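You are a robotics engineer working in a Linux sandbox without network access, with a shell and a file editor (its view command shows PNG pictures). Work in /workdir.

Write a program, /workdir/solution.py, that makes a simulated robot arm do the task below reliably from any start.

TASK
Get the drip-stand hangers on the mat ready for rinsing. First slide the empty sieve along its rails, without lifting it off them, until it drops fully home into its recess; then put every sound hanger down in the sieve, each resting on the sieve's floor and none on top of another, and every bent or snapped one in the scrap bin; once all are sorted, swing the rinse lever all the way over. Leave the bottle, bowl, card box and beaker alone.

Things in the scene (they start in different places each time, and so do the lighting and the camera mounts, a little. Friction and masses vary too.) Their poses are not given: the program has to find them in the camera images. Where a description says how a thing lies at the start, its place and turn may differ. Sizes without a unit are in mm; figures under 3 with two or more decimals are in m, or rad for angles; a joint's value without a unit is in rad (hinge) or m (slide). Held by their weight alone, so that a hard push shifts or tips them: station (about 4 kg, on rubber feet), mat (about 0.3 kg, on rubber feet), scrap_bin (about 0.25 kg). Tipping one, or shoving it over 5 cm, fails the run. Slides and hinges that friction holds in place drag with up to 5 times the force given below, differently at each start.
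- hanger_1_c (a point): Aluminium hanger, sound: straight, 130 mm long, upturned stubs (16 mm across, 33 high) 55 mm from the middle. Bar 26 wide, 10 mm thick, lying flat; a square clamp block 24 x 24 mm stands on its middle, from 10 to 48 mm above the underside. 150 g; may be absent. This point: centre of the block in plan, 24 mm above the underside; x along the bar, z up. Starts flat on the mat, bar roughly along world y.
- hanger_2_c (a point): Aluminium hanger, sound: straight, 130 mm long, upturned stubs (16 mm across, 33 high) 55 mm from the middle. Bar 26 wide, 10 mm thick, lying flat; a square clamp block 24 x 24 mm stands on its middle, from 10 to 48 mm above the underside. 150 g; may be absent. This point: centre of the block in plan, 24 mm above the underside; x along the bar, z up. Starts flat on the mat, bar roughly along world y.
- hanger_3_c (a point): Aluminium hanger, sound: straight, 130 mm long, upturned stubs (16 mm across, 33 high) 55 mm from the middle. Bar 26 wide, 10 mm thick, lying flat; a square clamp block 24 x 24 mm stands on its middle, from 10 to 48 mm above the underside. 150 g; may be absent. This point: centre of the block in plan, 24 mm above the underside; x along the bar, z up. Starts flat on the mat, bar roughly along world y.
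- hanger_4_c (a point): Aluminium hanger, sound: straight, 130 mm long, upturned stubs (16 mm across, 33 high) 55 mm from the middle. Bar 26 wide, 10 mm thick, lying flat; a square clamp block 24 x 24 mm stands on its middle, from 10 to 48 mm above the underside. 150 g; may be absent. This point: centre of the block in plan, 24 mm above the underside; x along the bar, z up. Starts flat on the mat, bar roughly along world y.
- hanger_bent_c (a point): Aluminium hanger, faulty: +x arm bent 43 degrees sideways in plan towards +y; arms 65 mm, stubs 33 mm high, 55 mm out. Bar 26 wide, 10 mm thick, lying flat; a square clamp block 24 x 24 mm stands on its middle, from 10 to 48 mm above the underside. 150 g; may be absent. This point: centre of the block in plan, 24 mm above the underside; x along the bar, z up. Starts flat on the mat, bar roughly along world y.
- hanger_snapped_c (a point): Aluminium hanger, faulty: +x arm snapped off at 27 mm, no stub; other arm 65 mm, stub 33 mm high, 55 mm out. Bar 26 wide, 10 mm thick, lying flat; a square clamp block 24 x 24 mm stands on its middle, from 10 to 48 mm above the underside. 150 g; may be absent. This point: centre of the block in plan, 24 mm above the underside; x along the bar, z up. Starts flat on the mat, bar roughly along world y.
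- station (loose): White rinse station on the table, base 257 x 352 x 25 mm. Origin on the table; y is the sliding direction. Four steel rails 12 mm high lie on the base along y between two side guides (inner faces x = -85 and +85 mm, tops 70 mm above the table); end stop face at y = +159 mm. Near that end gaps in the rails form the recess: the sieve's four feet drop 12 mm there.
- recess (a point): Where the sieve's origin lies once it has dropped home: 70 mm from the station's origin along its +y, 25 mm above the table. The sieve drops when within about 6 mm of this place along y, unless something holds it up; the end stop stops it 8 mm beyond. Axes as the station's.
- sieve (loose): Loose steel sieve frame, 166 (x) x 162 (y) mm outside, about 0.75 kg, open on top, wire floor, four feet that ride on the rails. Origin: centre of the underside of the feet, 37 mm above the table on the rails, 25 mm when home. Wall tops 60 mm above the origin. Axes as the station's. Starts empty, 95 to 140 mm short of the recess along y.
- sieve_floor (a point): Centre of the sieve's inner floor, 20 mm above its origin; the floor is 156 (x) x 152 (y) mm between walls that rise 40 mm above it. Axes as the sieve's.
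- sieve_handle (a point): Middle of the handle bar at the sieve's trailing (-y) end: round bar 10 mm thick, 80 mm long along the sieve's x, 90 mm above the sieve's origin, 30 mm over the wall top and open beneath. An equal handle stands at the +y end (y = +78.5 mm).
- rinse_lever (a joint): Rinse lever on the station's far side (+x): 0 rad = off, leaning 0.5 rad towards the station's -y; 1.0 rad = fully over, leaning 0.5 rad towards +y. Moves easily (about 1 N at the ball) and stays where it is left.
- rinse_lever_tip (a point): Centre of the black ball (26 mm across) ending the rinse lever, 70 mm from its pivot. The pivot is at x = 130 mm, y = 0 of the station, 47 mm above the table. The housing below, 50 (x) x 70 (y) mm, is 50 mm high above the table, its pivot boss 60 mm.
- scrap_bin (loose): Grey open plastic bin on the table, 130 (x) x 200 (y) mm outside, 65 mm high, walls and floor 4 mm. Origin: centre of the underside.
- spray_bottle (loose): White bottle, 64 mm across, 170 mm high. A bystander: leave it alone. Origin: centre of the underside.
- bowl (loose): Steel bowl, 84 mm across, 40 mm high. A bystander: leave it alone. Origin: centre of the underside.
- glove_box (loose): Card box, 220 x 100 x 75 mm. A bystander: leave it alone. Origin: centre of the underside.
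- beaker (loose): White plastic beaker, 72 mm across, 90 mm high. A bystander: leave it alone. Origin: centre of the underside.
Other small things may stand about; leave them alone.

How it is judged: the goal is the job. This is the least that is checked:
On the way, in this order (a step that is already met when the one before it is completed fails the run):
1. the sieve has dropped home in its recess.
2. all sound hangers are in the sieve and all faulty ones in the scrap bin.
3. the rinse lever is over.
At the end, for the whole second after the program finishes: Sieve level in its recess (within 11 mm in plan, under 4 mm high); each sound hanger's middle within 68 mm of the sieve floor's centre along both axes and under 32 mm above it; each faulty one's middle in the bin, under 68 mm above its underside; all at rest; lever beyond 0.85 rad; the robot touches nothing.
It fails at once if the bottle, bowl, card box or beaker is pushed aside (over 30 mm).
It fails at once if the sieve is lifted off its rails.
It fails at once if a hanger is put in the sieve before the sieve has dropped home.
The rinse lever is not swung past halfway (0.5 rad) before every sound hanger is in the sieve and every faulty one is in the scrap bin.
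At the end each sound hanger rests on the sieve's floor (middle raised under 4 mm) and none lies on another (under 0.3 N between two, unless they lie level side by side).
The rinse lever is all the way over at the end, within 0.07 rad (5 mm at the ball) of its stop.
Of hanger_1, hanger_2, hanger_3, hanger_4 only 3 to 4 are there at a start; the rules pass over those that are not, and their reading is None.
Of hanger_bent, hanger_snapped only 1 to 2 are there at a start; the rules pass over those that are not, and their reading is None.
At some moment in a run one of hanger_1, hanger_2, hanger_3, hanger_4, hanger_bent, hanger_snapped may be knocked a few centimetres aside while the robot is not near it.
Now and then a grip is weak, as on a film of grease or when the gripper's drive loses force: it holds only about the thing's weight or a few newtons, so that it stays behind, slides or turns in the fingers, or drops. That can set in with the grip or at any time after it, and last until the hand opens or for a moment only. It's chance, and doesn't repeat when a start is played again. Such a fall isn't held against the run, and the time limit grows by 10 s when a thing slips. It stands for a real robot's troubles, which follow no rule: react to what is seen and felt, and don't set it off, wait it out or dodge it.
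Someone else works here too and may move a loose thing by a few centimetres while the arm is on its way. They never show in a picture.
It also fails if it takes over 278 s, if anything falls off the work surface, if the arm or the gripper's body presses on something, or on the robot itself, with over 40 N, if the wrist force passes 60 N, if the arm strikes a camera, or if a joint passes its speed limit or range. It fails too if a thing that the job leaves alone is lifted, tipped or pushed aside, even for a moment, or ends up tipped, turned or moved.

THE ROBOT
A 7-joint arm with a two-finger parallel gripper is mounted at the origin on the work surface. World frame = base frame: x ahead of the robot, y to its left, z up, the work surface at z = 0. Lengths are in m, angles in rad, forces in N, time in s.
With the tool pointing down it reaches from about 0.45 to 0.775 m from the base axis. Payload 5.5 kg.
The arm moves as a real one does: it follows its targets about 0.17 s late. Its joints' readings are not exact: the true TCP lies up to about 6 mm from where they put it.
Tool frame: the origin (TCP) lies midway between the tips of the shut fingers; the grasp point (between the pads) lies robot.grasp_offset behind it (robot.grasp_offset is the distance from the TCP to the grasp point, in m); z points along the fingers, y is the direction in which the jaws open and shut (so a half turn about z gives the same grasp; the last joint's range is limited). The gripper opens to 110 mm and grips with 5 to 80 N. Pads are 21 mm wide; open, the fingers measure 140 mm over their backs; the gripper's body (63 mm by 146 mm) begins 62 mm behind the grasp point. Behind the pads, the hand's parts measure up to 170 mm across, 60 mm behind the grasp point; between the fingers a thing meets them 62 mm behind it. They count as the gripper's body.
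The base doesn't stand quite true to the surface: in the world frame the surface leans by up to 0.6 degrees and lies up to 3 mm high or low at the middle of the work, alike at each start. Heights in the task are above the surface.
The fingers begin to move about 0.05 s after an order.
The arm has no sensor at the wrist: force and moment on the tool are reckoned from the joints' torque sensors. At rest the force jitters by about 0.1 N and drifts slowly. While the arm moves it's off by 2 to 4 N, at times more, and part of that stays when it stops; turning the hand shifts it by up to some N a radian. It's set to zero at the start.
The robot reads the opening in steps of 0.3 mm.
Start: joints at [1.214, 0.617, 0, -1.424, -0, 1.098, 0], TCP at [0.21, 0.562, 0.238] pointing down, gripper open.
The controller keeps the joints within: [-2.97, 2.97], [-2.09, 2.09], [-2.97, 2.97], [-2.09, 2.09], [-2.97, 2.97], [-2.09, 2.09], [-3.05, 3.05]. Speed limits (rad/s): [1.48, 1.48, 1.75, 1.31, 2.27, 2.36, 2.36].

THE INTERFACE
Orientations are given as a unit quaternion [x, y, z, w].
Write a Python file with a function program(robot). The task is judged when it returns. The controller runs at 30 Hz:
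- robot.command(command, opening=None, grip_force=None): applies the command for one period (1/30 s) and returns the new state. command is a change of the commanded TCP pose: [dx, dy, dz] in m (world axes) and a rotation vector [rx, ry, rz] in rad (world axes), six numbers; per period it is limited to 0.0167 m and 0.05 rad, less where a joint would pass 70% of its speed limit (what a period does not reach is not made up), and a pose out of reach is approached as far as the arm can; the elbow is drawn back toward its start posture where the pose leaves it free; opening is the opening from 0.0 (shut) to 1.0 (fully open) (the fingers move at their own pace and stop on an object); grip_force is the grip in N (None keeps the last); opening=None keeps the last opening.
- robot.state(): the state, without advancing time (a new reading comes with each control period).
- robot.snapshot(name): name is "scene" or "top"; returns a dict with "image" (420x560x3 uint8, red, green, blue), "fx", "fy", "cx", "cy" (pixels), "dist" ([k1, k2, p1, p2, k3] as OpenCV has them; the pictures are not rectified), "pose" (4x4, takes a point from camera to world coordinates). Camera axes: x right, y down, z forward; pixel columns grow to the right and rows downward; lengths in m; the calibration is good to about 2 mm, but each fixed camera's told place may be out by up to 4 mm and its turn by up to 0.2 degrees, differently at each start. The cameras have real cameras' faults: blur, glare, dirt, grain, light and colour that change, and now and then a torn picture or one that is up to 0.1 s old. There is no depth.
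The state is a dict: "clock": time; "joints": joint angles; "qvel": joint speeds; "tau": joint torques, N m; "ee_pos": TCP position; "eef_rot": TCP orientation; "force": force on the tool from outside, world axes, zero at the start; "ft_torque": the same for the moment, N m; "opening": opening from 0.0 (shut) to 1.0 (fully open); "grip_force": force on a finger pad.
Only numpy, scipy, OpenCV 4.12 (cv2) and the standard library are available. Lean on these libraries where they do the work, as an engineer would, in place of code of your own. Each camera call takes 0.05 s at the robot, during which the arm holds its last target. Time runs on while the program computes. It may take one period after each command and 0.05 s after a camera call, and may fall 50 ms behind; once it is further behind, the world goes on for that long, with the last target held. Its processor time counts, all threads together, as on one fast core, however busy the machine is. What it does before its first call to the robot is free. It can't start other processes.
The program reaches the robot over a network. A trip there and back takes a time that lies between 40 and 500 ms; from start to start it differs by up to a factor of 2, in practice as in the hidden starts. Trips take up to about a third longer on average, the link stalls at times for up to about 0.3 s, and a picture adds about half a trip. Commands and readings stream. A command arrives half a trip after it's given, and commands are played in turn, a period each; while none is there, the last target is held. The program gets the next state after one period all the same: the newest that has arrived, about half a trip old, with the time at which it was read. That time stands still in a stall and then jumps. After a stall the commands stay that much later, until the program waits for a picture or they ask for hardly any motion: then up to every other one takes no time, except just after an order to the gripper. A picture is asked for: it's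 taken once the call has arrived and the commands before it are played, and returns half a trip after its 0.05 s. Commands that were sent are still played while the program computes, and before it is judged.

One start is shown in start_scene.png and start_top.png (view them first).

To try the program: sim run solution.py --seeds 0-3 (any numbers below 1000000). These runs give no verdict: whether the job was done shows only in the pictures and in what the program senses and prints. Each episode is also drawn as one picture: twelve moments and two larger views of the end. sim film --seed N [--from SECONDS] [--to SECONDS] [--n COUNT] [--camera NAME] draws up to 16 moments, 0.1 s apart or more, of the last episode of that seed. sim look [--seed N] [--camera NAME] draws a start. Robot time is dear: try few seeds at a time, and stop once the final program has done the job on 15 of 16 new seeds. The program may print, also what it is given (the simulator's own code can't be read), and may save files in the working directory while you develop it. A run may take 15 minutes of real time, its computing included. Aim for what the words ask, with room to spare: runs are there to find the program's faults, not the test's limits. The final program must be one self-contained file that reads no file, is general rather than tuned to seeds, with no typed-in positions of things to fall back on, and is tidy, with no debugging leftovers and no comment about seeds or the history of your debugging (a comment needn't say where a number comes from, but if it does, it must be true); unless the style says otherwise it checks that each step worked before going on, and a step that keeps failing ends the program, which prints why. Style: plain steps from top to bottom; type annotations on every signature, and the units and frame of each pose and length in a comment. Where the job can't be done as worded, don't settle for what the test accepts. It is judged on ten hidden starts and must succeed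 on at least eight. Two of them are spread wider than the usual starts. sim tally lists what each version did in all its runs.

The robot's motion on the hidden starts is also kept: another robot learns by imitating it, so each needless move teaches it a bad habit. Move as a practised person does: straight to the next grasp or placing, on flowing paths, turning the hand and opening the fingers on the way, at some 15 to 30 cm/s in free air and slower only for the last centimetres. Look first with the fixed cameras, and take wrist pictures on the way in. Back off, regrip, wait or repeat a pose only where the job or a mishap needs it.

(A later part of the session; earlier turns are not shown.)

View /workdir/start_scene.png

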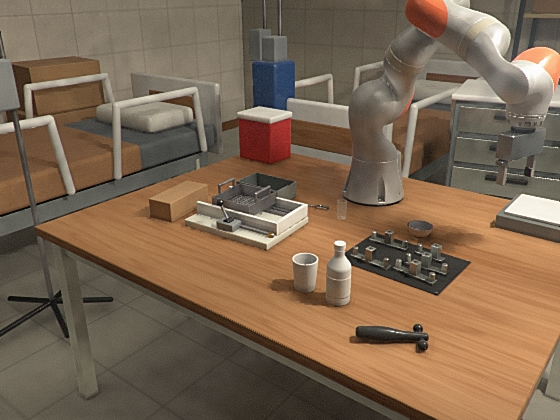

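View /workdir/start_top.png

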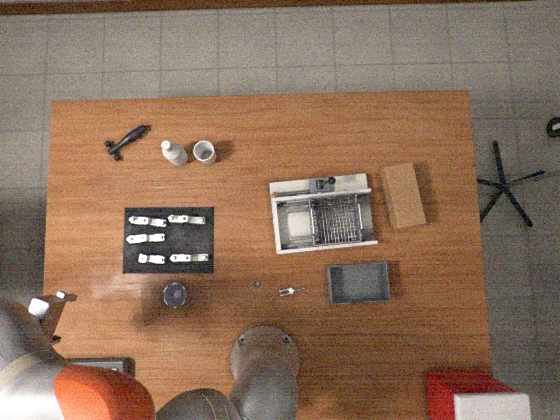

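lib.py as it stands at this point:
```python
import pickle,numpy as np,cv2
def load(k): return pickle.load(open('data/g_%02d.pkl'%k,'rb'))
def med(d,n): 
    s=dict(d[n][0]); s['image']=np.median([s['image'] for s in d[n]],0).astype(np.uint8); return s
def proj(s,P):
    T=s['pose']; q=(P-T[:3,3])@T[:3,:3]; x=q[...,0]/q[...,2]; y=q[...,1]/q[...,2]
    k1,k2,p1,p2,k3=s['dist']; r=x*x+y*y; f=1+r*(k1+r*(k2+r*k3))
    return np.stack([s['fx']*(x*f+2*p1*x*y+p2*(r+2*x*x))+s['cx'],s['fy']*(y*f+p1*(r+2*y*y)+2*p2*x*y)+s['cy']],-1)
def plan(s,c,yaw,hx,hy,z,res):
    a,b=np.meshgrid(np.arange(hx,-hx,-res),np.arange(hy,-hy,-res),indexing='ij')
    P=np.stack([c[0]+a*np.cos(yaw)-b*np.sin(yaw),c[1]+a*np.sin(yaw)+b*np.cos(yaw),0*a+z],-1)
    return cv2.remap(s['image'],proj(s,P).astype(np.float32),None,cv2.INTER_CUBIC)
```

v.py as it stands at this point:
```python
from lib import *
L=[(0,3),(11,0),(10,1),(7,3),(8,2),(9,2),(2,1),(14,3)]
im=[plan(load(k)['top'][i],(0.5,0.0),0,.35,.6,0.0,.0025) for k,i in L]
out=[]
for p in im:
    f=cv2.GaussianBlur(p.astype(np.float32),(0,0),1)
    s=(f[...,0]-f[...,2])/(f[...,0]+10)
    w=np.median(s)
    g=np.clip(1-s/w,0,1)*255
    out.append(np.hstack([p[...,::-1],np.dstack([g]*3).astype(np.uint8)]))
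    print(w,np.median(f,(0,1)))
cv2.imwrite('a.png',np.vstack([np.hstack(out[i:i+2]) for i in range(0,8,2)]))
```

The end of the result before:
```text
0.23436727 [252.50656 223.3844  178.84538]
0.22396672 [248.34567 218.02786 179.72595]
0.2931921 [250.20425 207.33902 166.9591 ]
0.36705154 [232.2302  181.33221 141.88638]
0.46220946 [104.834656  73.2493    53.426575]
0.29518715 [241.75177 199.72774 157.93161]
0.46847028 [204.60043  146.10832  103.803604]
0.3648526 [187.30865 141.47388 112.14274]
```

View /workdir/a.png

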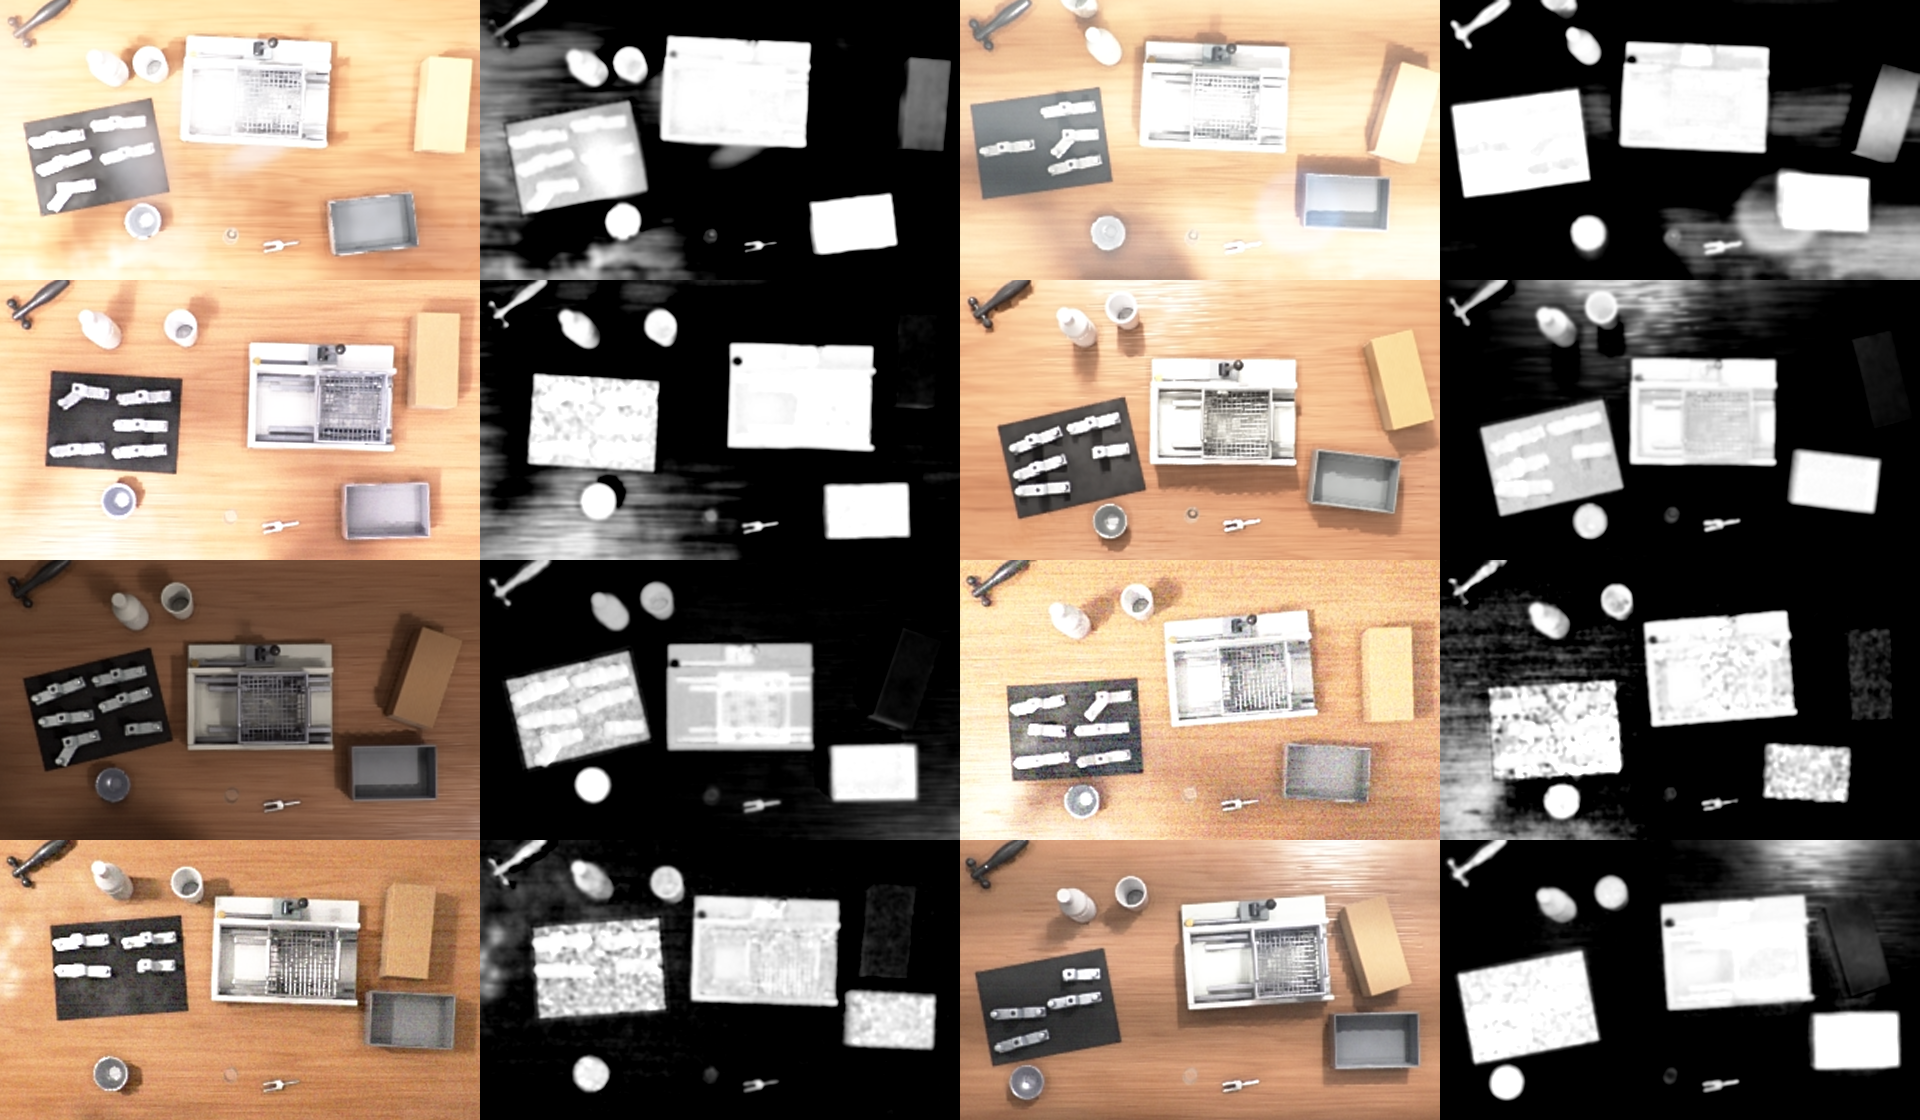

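```bash
cd /workdir; cat > vis.py <<'E'
from __future__ import annotations
import cv2, numpy as np
from scipy.optimize import minimize
cv2.setNumThreads(1)
RES=0.0025; CORNER=np.array([0.1,-0.75]); SIZE=(340,600)
def rot(a): return np.array([[np.cos(a),-np.sin(a)],[np.sin(a),np.cos(a)]])
def box(x0,x1,y0,y1,z0,z1,turn=0.):
    p=np.array([[x,y,z] for x in (x0,x1) for y in (y0,y1) for z in (z0,z1)])/1000.
    p[:,:2]=p[:,:2]@rot(turn).T; return p
def post(x,r,z0,z1,turn=0.):
    a=np.arange(8)*np.pi/4
    p=np.array([[x+r*np.cos(t),r*np.sin(t),z] for t in a for z in (z0,z1)])/1000.
    p[:,:2]=p[:,:2]@rot(turn).T; return p
def arm(t): return [box(0,65,-13,13,0,10,t),post(55,8,10,33,t)]
BLOCK=box(-12,12,-12,12,10,48)
H={'sound':[BLOCK,*arm(0),*arm(np.pi)],'bent':[BLOCK,*arm(np.radians(43)),*arm(np.pi)],'snapped':[BLOCK,box(0,27,-13,13,0,10),*arm(np.pi)]}
STATION=[box(-97,160,-176,176,0,25),box(-97,97,159,171,25,70),box(-97,-85,-176,176,25,70),box(85,97,-176,176,25,70)]
MAT=[box(-115,115,-160,160,0,4)]
BIN=[box(-65,65,-100,100,0,65)]
from lib import proj
class View:
    def __init__(s,shot):
        s.eye=shot['pose'][:3,3]
        x,y=np.meshgrid(CORNER[0]+RES*np.arange(SIZE[0]),CORNER[1]+RES*np.arange(SIZE[1]))
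        m=proj(shot,np.dstack([x,y,0*x])).astype(np.float32)
        s.rgb=cv2.remap(shot['image'],m,None,cv2.INTER_LINEAR).astype(np.float32)
        f=cv2.GaussianBlur(s.rgb,(0,0),0.8)
        wood=np.median(f[::6,::6],(0,1))
        sat=(f[...,0]-f[...,2])/(0.5*(f[...,0]+wood[0]))
        s.grey=np.clip(1.15-1.3*sat/((wood[0]-wood[2])/wood[0]),0,1)
        s.blue=f[...,2]; s.wood=wood; s.lum=f.mean(2)
    def px(s,part,pose,z=0.):
        xy=part[:,:2]@rot(pose[2]).T+pose[:2]
        k=s.eye[2]/(s.eye[2]-part[:,2:]-z)
        return (s.eye[:2]+(xy-s.eye[:2])*k-CORNER)/RES
    def stencil(s,solid,pose,z=0.,zoom=1.,pad=6):
        P=[s.px(p,pose,z)*zoom for p in solid]; A=np.vstack(P)
        o=np.floor(A.min(0)).astype(int)-pad; n=np.ceil(A.max(0)).astype(int)+pad+1-o
        m=np.zeros(n[::-1],np.uint8)
        for p in P: cv2.fillConvexPoly(m,cv2.convexHull(np.round((p-o)*16).astype(np.int32)),1,shift=4)
        return m,o
    def mask(s,solid,pose,z=0.,grow=0):
        m=np.zeros(SIZE[::-1],np.uint8)
        for p in solid: cv2.fillConvexPoly(m,cv2.convexHull(np.round(s.px(p,pose,z)*16).astype(np.int32)),1,shift=4)
        return (cv2.dilate(m,np.ones((2*grow+1,)*2,np.uint8)) if grow else m)>0
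    def search(s,E,solid,centre,span,yaws,z=0.,zoom=.5,ring=2):
        Es=cv2.warpAffine(cv2.GaussianBlur(E,(0,0),.4/zoom),np.array([[zoom,0,0],[0,zoom,0.]]),(int(SIZE[0]*zoom),int(SIZE[1]*zoom)))
        r=int(span/RES*zoom); best=(-9,None)
        for yaw in yaws:
            m,o=s.stencil(solid,np.array([*centre,yaw]),z,zoom,ring)
            out=cv2.dilate(m,np.ones((2*ring+1,)*2,np.uint8))-m
            T=(m/m.sum()-out/out.sum()).astype(np.float32)
            crop=cv2.warpAffine(Es,np.array([[1,0,r-o[0]],[0,1,r-o[1]]],float),(m.shape[1]+2*r,m.shape[0]+2*r))
            _,v,_,at=cv2.minMaxLoc(cv2.matchTemplate(crop,T,cv2.TM_CCORR))
            if v>best[0]: best=(v,np.array([*(centre+(np.array(at)-r)*RES/zoom),yaw]))
        return best
    def refine(s,E,solid,pose,z=0.):
        for d in (2.5,1.5):
            m,o=s.stencil(solid,pose,z,4.)
            c=max(cv2.findContours(m,cv2.RETR_EXTERNAL,cv2.CHAIN_APPROX_NONE)[0],key=len)[:,0].astype(float)
            t=np.roll(c,3,0)-np.roll(c,-3,0); n=t[:,::-1]*[1,-1]/np.linalg.norm(t,axis=1)[:,None]
            st=max(1,len(c)//150); c=(c[::st]+o)/4; n=n[::st]; mid=c.mean(0); R=np.linalg.norm(c-mid,axis=1).max()
            pts=np.stack([c+k*d*n for k in (-1,-.5,.5,1)])-mid
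            def cost(v):
                e=cv2.remap(E,(pts@rot(v[2]/R).T+mid+v[:2]).astype(np.float32),None,cv2.INTER_LINEAR).mean(1)
                return (e[2]+e[3]-e[0]-e[1])/2
            r=minimize(cost,np.zeros(3),method='Nelder-Mead',options=dict(initial_simplex=np.vstack([np.zeros(3),np.eye(3)*d*.6]),xatol=.05,fatol=1))
            org=s.px(np.array([[0,0,np.mean([p[:,2].mean() for p in solid])]]),pose,z)[0]-mid
            pose=pose+[*((r.x[:2]+rot(r.x[2]/R)@org-org)*RES),r.x[2]/R]
        return -r.fun,pose
    def outline(s,img,solid,pose,z=0.,zoom=3,col=(0,255,0)):
        m,o=s.stencil(solid,pose,z,zoom)
        cv2.drawContours(img,cv2.findContours(m,cv2.RETR_EXTERNAL,cv2.CHAIN_APPROX_NONE,offset=tuple(int(a) for a in o))[0],-1,col,1)
    def canvas(s,zoom=3):
        return np.ascontiguousarray(cv2.warpAffine(s.rgb,np.array([[zoom,0,0],[0,zoom,0.]]),(SIZE[0]*zoom,SIZE[1]*zoom))[...,::-1].astype(np.uint8))
def locate(v,E,solid):
    _,p=v.search(E,solid,np.array([.52,0]),.6,np.radians(np.arange(-40,41,8)),zoom=.25)
    _,p=v.search(E,solid,p[:2],.03,p[2]+np.radians(np.arange(-6,7,2)))
    return v.refine(E,solid,p)
E
cat > v.py <<'E'
from vis import *; from lib import *; import time
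acc=[];acc2=[];accs=[]
for k in range(16):
    d=load(k); R=[]
    for s in d['top']:
        t=time.time(); v=View(s)
        light=np.clip((v.lum/v.wood.mean()-.4)/.4,0,1).astype(np.float32)
        a,st=locate(v,v.grey*(.3+.7*light),STATION); a,st=v.refine(v.grey,STATION,st)
        g=v.grey*~v.mask(STATION,st)
        b,mt=locate(v,g,MAT); c,bn=locate(v,g*~v.mask(MAT,mt),BIN)
        R.append(np.r_[st,mt,bn,a,b,c]); t=time.time()-t
    R=np.array(R); print(k,R.mean(0)[:9].round(3),R[:,9:].min(0).round(2),(np.ptp(R,axis=0)[:9]*1000).round(1),round(t,2))
    st=R.mean(0)[:3]; s=med(d,'top')
    acc.append(plan(s,st[:2],st[2],.2,.2,.025,.0005));acc2.append(plan(s,st[:2],st[2],.2,.2,.07,.0005))
im=[np.mean(a,0).astype(np.uint8)[...,::-1].copy() for a in (acc,acc2)]
for i in im:
    for x in (-97,-85,85,97,130,160): i[400-2*x,::6]=(0,0,255)
    for y in (-176,0,159,176): i[::6,400-2*y]=(0,0,255)
cv2.imwrite('a.png',np.hstack(im))
E
python3 v.py
```

View /workdir/a.png

```text
0 [ 0.587 -0.038 -0.048  0.457  0.359  0.192  0.295 -0.319  0.115] [0.46 0.39 0.42] [0.7 0.2 2.  0.6 1.6 2.8 0.2 1.4 4.7] 0.16
1 [ 0.545  0.006  0.113  0.493  0.366  0.184  0.353 -0.402  0.08 ] [0.5  0.49 0.5 ] [0.1 0.1 0.8 0.2 0.1 2.4 0.1 0.3 0.9] 0.12
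2 [ 0.539 -0.109 -0.036  0.53   0.302  0.075  0.401 -0.41  -0.051] [0.46 0.46 0.43] [0.1 0.9 1.  0.2 0.2 2.8 0.2 0.5 3.1] 0.13
3 [ 0.548 -0.197  0.051  0.516  0.315  0.141  0.354 -0.262  0.077] [0.5  0.39 0.44] [0.2 0.3 0.3 0.1 0.1 1.  0.1 0.2 1.8] 0.1
4 [ 0.57  -0.073 -0.039  0.482  0.327  0.096  0.343 -0.396 -0.103] [0.46 0.45 0.39] [0.5 0.1 0.8 0.1 0.1 0.7 0.2 0.4 2.1] 0.13
5 [ 0.589  0.003 -0.003  0.458  0.389  0.036  0.373 -0.228  0.008] [0.56 0.3  0.45] [0.  0.1 0.5 0.2 0.1 1.4 0.2 0.3 2.6] 0.11
6 [ 0.523 -0.051  0.016  0.491  0.326  0.068  0.414 -0.374 -0.13 ] [0.45 0.47 0.47] [0.1 0.2 1.1 0.6 0.3 2.9 0.1 0.3 2.5] 0.13
7 [ 0.487 -0.056 -0.01   0.406  0.321  0.226  0.35  -0.372 -0.12 ] [0.46 0.48 0.45] [0.4 0.6 0.6 0.1 0.1 2.6 0.3 0.7 1.5] 0.14
8 [ 0.476 -0.048  0.003  0.476  0.355  0.239  0.324 -0.368  0.011] [0.41 0.47 0.42] [0.4 0.2 2.1 0.3 0.  1.4 0.3 0.5 3.8] 0.12
9 [ 0.545 -0.099  0.08   0.426  0.312  0.064  0.324 -0.305 -0.056] [0.53 0.39 0.39] [0.4 0.8 2.  0.9 1.1 4.7 0.4 0.9 2.9] 0.15
10 [ 0.526 -0.196 -0.023  0.495  0.316 -0.061  0.279 -0.351  0.029] [0.48 0.48 0.42] [0.5 0.2 2.  0.4 0.2 1.2 0.1 1.1 2.2] 0.09
11 [ 0.575 -0.035 -0.045  0.493  0.398  0.135  0.349 -0.349 -0.053] [0.48 0.42 0.28] [ 1.1  0.1  1.9  0.4  0.7  2.7  0.5  1.2 22.2] 0.13
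12 [ 0.516 -0.026 -0.019  0.48   0.357 -0.017  0.423 -0.358  0.072] [0.48 0.46 0.43] [0.2 0.3 0.7 0.1 0.4 1.6 0.4 0.6 3.4] 0.13
13 [ 0.486 -0.139 -0.005  0.521  0.287  0.07   0.291 -0.335  0.071] [0.49 0.34 0.42] [0.3 0.5 0.9 0.4 1.2 3.9 0.4 0.3 2.5] 0.13
14 [ 0.536 -0.138  0.071  0.433  0.38   0.187  0.354 -0.42   0.029] [0.41 0.48 0.4 ] [0.6 0.3 2.1 0.3 0.1 2.3 0.1 0.4 0.9] 0.14
15 [ 0.431 -0.081 -0.038  0.491  0.334 -0.046  0.346 -0.417  0.116] [0.45 0.49 0.41] [0.2 0.3 2.  0.1 0.1 0.8 0.2 0.1 2. ] 0.09
```

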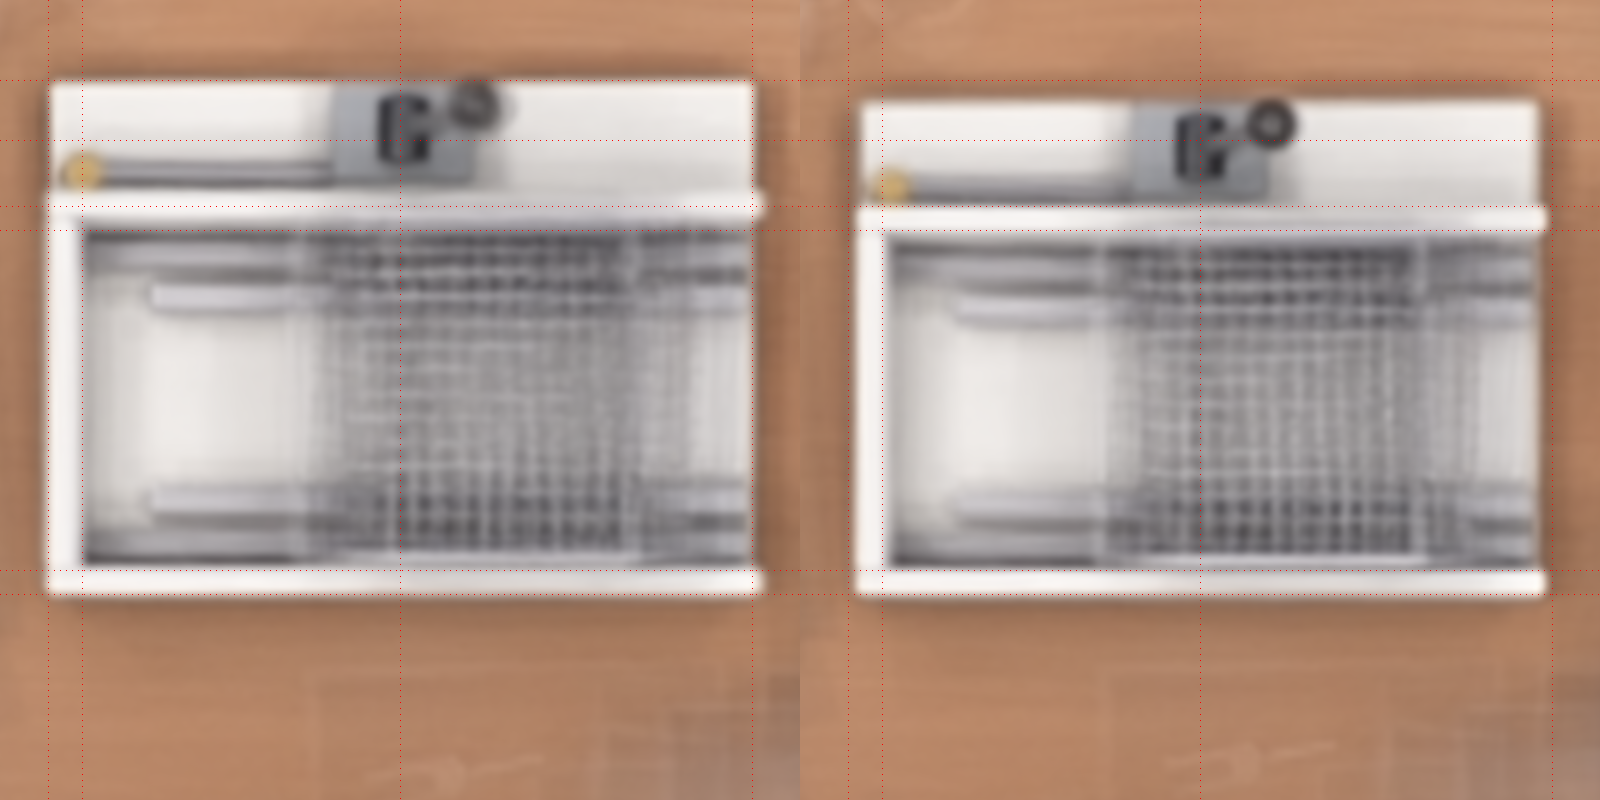

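```bash
cd /workdir; sed -i 's/box(-97,-85,-176,176,25,70),box(85,97,-176,176,25,70)/box(-97,-85,-171,171,25,70),box(85,97,-171,171,25,70)/' vis.py; cat > v.py <<'E'
from vis import *; from lib import *; import time
tiles=[];strips=[]
for k in range(16):
    d=load(k); R=[]
    for i,s in enumerate(d['top']):
        v=View(s)
        light=np.clip((v.lum/v.wood.mean()-.4)/.4,0,1).astype(np.float32)
        a,st=locate(v,v.grey*(.3+.7*light),STATION); a,st=v.refine(v.grey,STATION,st)
        g=v.grey*~v.mask(STATION,st)
        b,mt=locate(v,g,MAT)
        t=time.time()
        mm=v.mask(MAT,mt)
        lo,hi=np.percentile(v.lum[mm],[35,92])
        E=(np.clip((v.lum-lo)/(hi-lo),0,1)*np.clip(v.grey*1.5,0,1)*~v.mask(STATION,st,grow=1)*v.mask(MAT,mt,grow=24)).astype(np.float32)
        E0=E.copy()
        img=v.canvas(); out=[]
        for n in range(7):
            c=[]
            for kind,sol in H.items():
                sc,p=v.search(E,sol,mt[:2],.19,np.radians(np.arange(0,180 if kind=='sound' else 360,10)),.004)
                sc,p=v.refine(E,sol,p,.004)
                m=v.mask(sol,p,.004)
                c.append((sc*m.sum()**.5,sc,kind,p))
            c.sort(key=lambda a:-a[0]); _,sc,kind,p=c[0]
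            out.append('%s %.2f'%(kind[:2],sc))
            if sc<.35: break
            E*=~v.mask(H[kind],p,.004,1); v.outline(img,H[kind],p,.004,col={'sound':(0,255,0),'bent':(0,0,255),'snapped':(255,0,0)}[kind])
        print(k,out,round(time.time()-t,2))
        if i==1:
            c=((mt[:2]-CORNER)/RES*3).astype(int); tiles.append(img[c[1]-230:c[1]+230,c[0]-180:c[0]+180].transpose(1,0,2))
            strips.append(plan(s,st[:2],st[2],.1,.2,.097,.001)[...,::-1])
cv2.imwrite('a.png',np.vstack([np.hstack(tiles[i:i+4]) for i in range(0,16,4)]))
cv2.imwrite('b.png',np.vstack([np.hstack(strips[i:i+4]) for i in range(0,16,4)]))
E
python3 v.py
```

View /workdir/a.png

View /workdir/b.png

```text
0 ['be 0.64', 'so 0.61', 'so 0.59', 'so 0.48', 'so 0.39', 'sn 0.31'] 0.51
0 ['be 0.64', 'so 0.61', 'so 0.59', 'so 0.49', 'so 0.40', 'sn 0.32'] 0.39
0 ['be 0.64', 'so 0.61', 'so 0.59', 'so 0.48', 'so 0.38', 'sn 0.31'] 0.4
0 ['so 0.68', 'be 0.67', 'so 0.66', 'so 0.54', 'so 0.46', 'sn 0.44', 'so 0.23'] 0.39
1 ['so 0.58', 'so 0.57', 'so 0.59', 'be 0.55', 'so 0.56', 'sn 0.29'] 0.49
1 ['so 0.59', 'so 0.60', 'so 0.57', 'so 0.56', 'be 0.54', 'sn 0.29'] 0.41
1 ['so 0.58', 'so 0.58', 'so 0.59', 'be 0.54', 'so 0.56', 'sn 0.29'] 0.42
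1 ['so 0.58', 'so 0.57', 'so 0.59', 'be 0.55', 'so 0.56', 'sn 0.31'] 0.34
2 ['so 0.62', 'so 0.61', 'so 0.52', 'sn 0.49', 'sn 0.17'] 0.29
2 ['so 0.61', 'so 0.61', 'so 0.57', 'sn 0.53', 'sn 0.16'] 0.28
2 ['so 0.63', 'so 0.61', 'so 0.53', 'sn 0.48', 'sn 0.17'] 0.26
2 ['so 0.63', 'so 0.62', 'so 0.53', 'sn 0.47', 'sn 0.17'] 0.26
3 ['so 0.56', 'be 0.53', 'so 0.54', 'so 0.51', 'sn 0.50', 'so 0.16'] 0.32
3 ['so 0.56', 'be 0.53', 'so 0.55', 'so 0.51', 'sn 0.50', 'so 0.17'] 0.36
3 ['so 0.56', 'be 0.54', 'so 0.55', 'so 0.51', 'sn 0.50', 'so 0.17'] 0.34
3 ['so 0.56', 'be 0.53', 'so 0.55', 'so 0.51', 'sn 0.50', 'so 0.16'] 0.62
4 ['be 0.55', 'so 0.57', 'so 0.59', 'so 0.56', 'so 0.51', 'sn 0.54', 'so 0.05'] 0.38
4 ['be 0.55', 'so 0.57', 'so 0.60', 'so 0.55', 'so 0.53', 'sn 0.52', 'so 0.06'] 0.34
4 ['be 0.58', 'so 0.55', 'so 0.58', 'so 0.55', 'so 0.49', 'sn 0.56', 'so 0.07'] 0.38
4 ['be 0.55', 'so 0.57', 'so 0.59', 'so 0.56', 'so 0.51', 'sn 0.53', 'so 0.05'] 0.34
5 ['be 0.64', 'so 0.56', 'so 0.57', 'so 0.52', 'so 0.47', 'so 0.41', 'so 0.47'] 0.35
5 ['be 0.64', 'so 0.56', 'so 0.57', 'so 0.52', 'so 0.47', 'so 0.40', 'so 0.45'] 0.32
5 ['be 0.64', 'so 0.56', 'so 0.57', 'so 0.52', 'so 0.47', 'so 0.39', 'so 0.45'] 0.33
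5 ['be 0.64', 'so 0.56', 'so 0.57', 'so 0.51', 'so 0.47', 'so 0.41', 'so 0.47'] 0.35
6 ['so 0.61', 'so 0.58', 'so 0.62', 'so 0.57', 'sn 0.59', 'sn 0.39', 'be 0.22'] 0.38
6 ['so 0.59', 'so 0.63', 'so 0.61', 'so 0.57', 'sn 0.56', 'sn 0.36', 'be 0.18'] 0.59
6 ['so 0.64', 'so 0.59', 'so 0.57', 'so 0.59', 'sn 0.63', 'sn 0.34'] 0.56
6 ['so 0.64', 'so 0.57', 'so 0.58', 'so 0.58', 'sn 0.58', 'sn 0.35', 'be 0.18'] 0.49
7 ['so 0.60', 'so 0.51', 'so 0.55', 'so 0.58', 'sn 0.62', 'sn 0.23'] 0.28
7 ['so 0.61', 'so 0.51', 'so 0.55', 'so 0.58', 'sn 0.62', 'sn 0.23'] 0.26
7 ['so 0.61', 'so 0.51', 'so 0.55', 'so 0.58', 'sn 0.62', 'sn 0.23'] 0.34
7 ['so 0.54', 'so 0.60', 'so 0.58', 'so 0.62', 'sn 0.62', 'sn 0.26'] 0.32
8 ['be 0.66', 'so 0.60', 'so 0.54', 'so 0.53', 'so 0.49', 'sn 0.54', 'sn 0.26'] 0.46
8 ['be 0.63', 'so 0.61', 'so 0.56', 'so 0.56', 'so 0.48', 'sn 0.52', 'sn 0.22'] 0.4
8 ['be 0.59', 'so 0.59', 'so 0.59', 'so 0.57', 'so 0.54', 'sn 0.49', 'sn 0.26'] 0.41
8 ['be 0.60', 'so 0.59', 'so 0.59', 'so 0.57', 'so 0.53', 'sn 0.50', 'sn 0.25'] 0.4
9 ['be 0.61', 'so 0.63', 'so 0.59', 'so 0.55', 'so 0.54', 'sn 0.56', 'be 0.21'] 0.43
9 ['so 0.60', 'so 0.58', 'so 0.55', 'be 0.55', 'so 0.48', 'sn 0.56', 'sn 0.26'] 0.48
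9 ['be 0.64', 'so 0.65', 'so 0.58', 'so 0.55', 'so 0.61', 'sn 0.56', 'be 0.22'] 0.37
9 ['be 0.63', 'so 0.65', 'so 0.59', 'so 0.56', 'so 0.60', 'sn 0.54', 'be 0.28'] 0.36
10 ['so 0.61', 'so 0.61', 'so 0.56', 'be 0.52', 'so 0.52', 'sn 0.37', 'so 0.09'] 0.49
10 ['be 0.61', 'so 0.61', 'so 0.59', 'so 0.56', 'so 0.60', 'so 0.42', 'sn 0.45'] 0.42
10 ['so 0.62', 'so 0.61', 'so 0.56', 'be 0.52', 'so 0.51', 'sn 0.38', 'so 0.09'] 0.35
10 ['so 0.62', 'so 0.62', 'so 0.56', 'be 0.52', 'so 0.51', 'sn 0.38', 'so 0.09'] 0.37
11 ['be 0.62', 'so 0.54', 'so 0.55', 'so 0.51', 'sn 0.19'] 0.32
11 ['be 0.64', 'so 0.62', 'so 0.61', 'so 0.35', 'so 0.16'] 0.28
11 ['be 0.64', 'so 0.53', 'so 0.51', 'so 0.54', 'so 0.11'] 0.3
11 ['be 0.59', 'so 0.58', 'so 0.58', 'so 0.54', 'so 0.09'] 0.27
12 ['so 0.64', 'so 0.63', 'so 0.59', 'sn 0.65', 'sn 0.26'] 0.32
12 ['so 0.64', 'so 0.63', 'so 0.60', 'sn 0.65', 'sn 0.28'] 0.28
12 ['so 0.64', 'so 0.63', 'so 0.58', 'sn 0.66', 'sn 0.26'] 0.27
12 ['so 0.64', 'so 0.63', 'so 0.61', 'sn 0.64', 'sn 0.29'] 0.28
13 ['so 0.58', 'so 0.56', 'so 0.55', 'be 0.55', 'so 0.54', 'so 0.16'] 0.35
13 ['so 0.58', 'so 0.56', 'be 0.55', 'so 0.55', 'so 0.54', 'so 0.16'] 0.33
13 ['so 0.58', 'so 0.57', 'so 0.55', 'be 0.56', 'so 0.55', 'so 0.16'] 0.34
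13 ['so 0.60', 'be 0.60', 'so 0.56', 'so 0.58', 'so 0.52', 'so 0.24'] 0.34
14 ['so 0.65', 'so 0.59', 'sn 0.67', 'so 0.47', 'sn 0.32'] 0.33
14 ['so 0.64', 'so 0.62', 'sn 0.67', 'so 0.50', 'sn 0.20'] 0.31
14 ['so 0.61', 'so 0.59', 'so 0.60', 'sn 0.64', 'sn 0.25'] 0.34
14 ['so 0.65', 'sn 0.67', 'so 0.56', 'so 0.55', 'sn 0.34'] 0.36
15 ['so 0.66', 'so 0.63', 'so 0.52', 'so 0.52', 'sn 0.60', 'sn 0.14'] 0.32
15 ['so 0.66', 'so 0.63', 'so 0.52', 'so 0.52', 'sn 0.60', 'sn 0.14'] 0.35
15 ['so 0.66', 'so 0.63', 'so 0.52', 'so 0.52', 'sn 0.60', 'be 0.12'] 0.37
15 ['so 0.66', 'so 0.63', 'so 0.52', 'so 0.52', 'sn 0.60', 'sn 0.14'] 0.29
```

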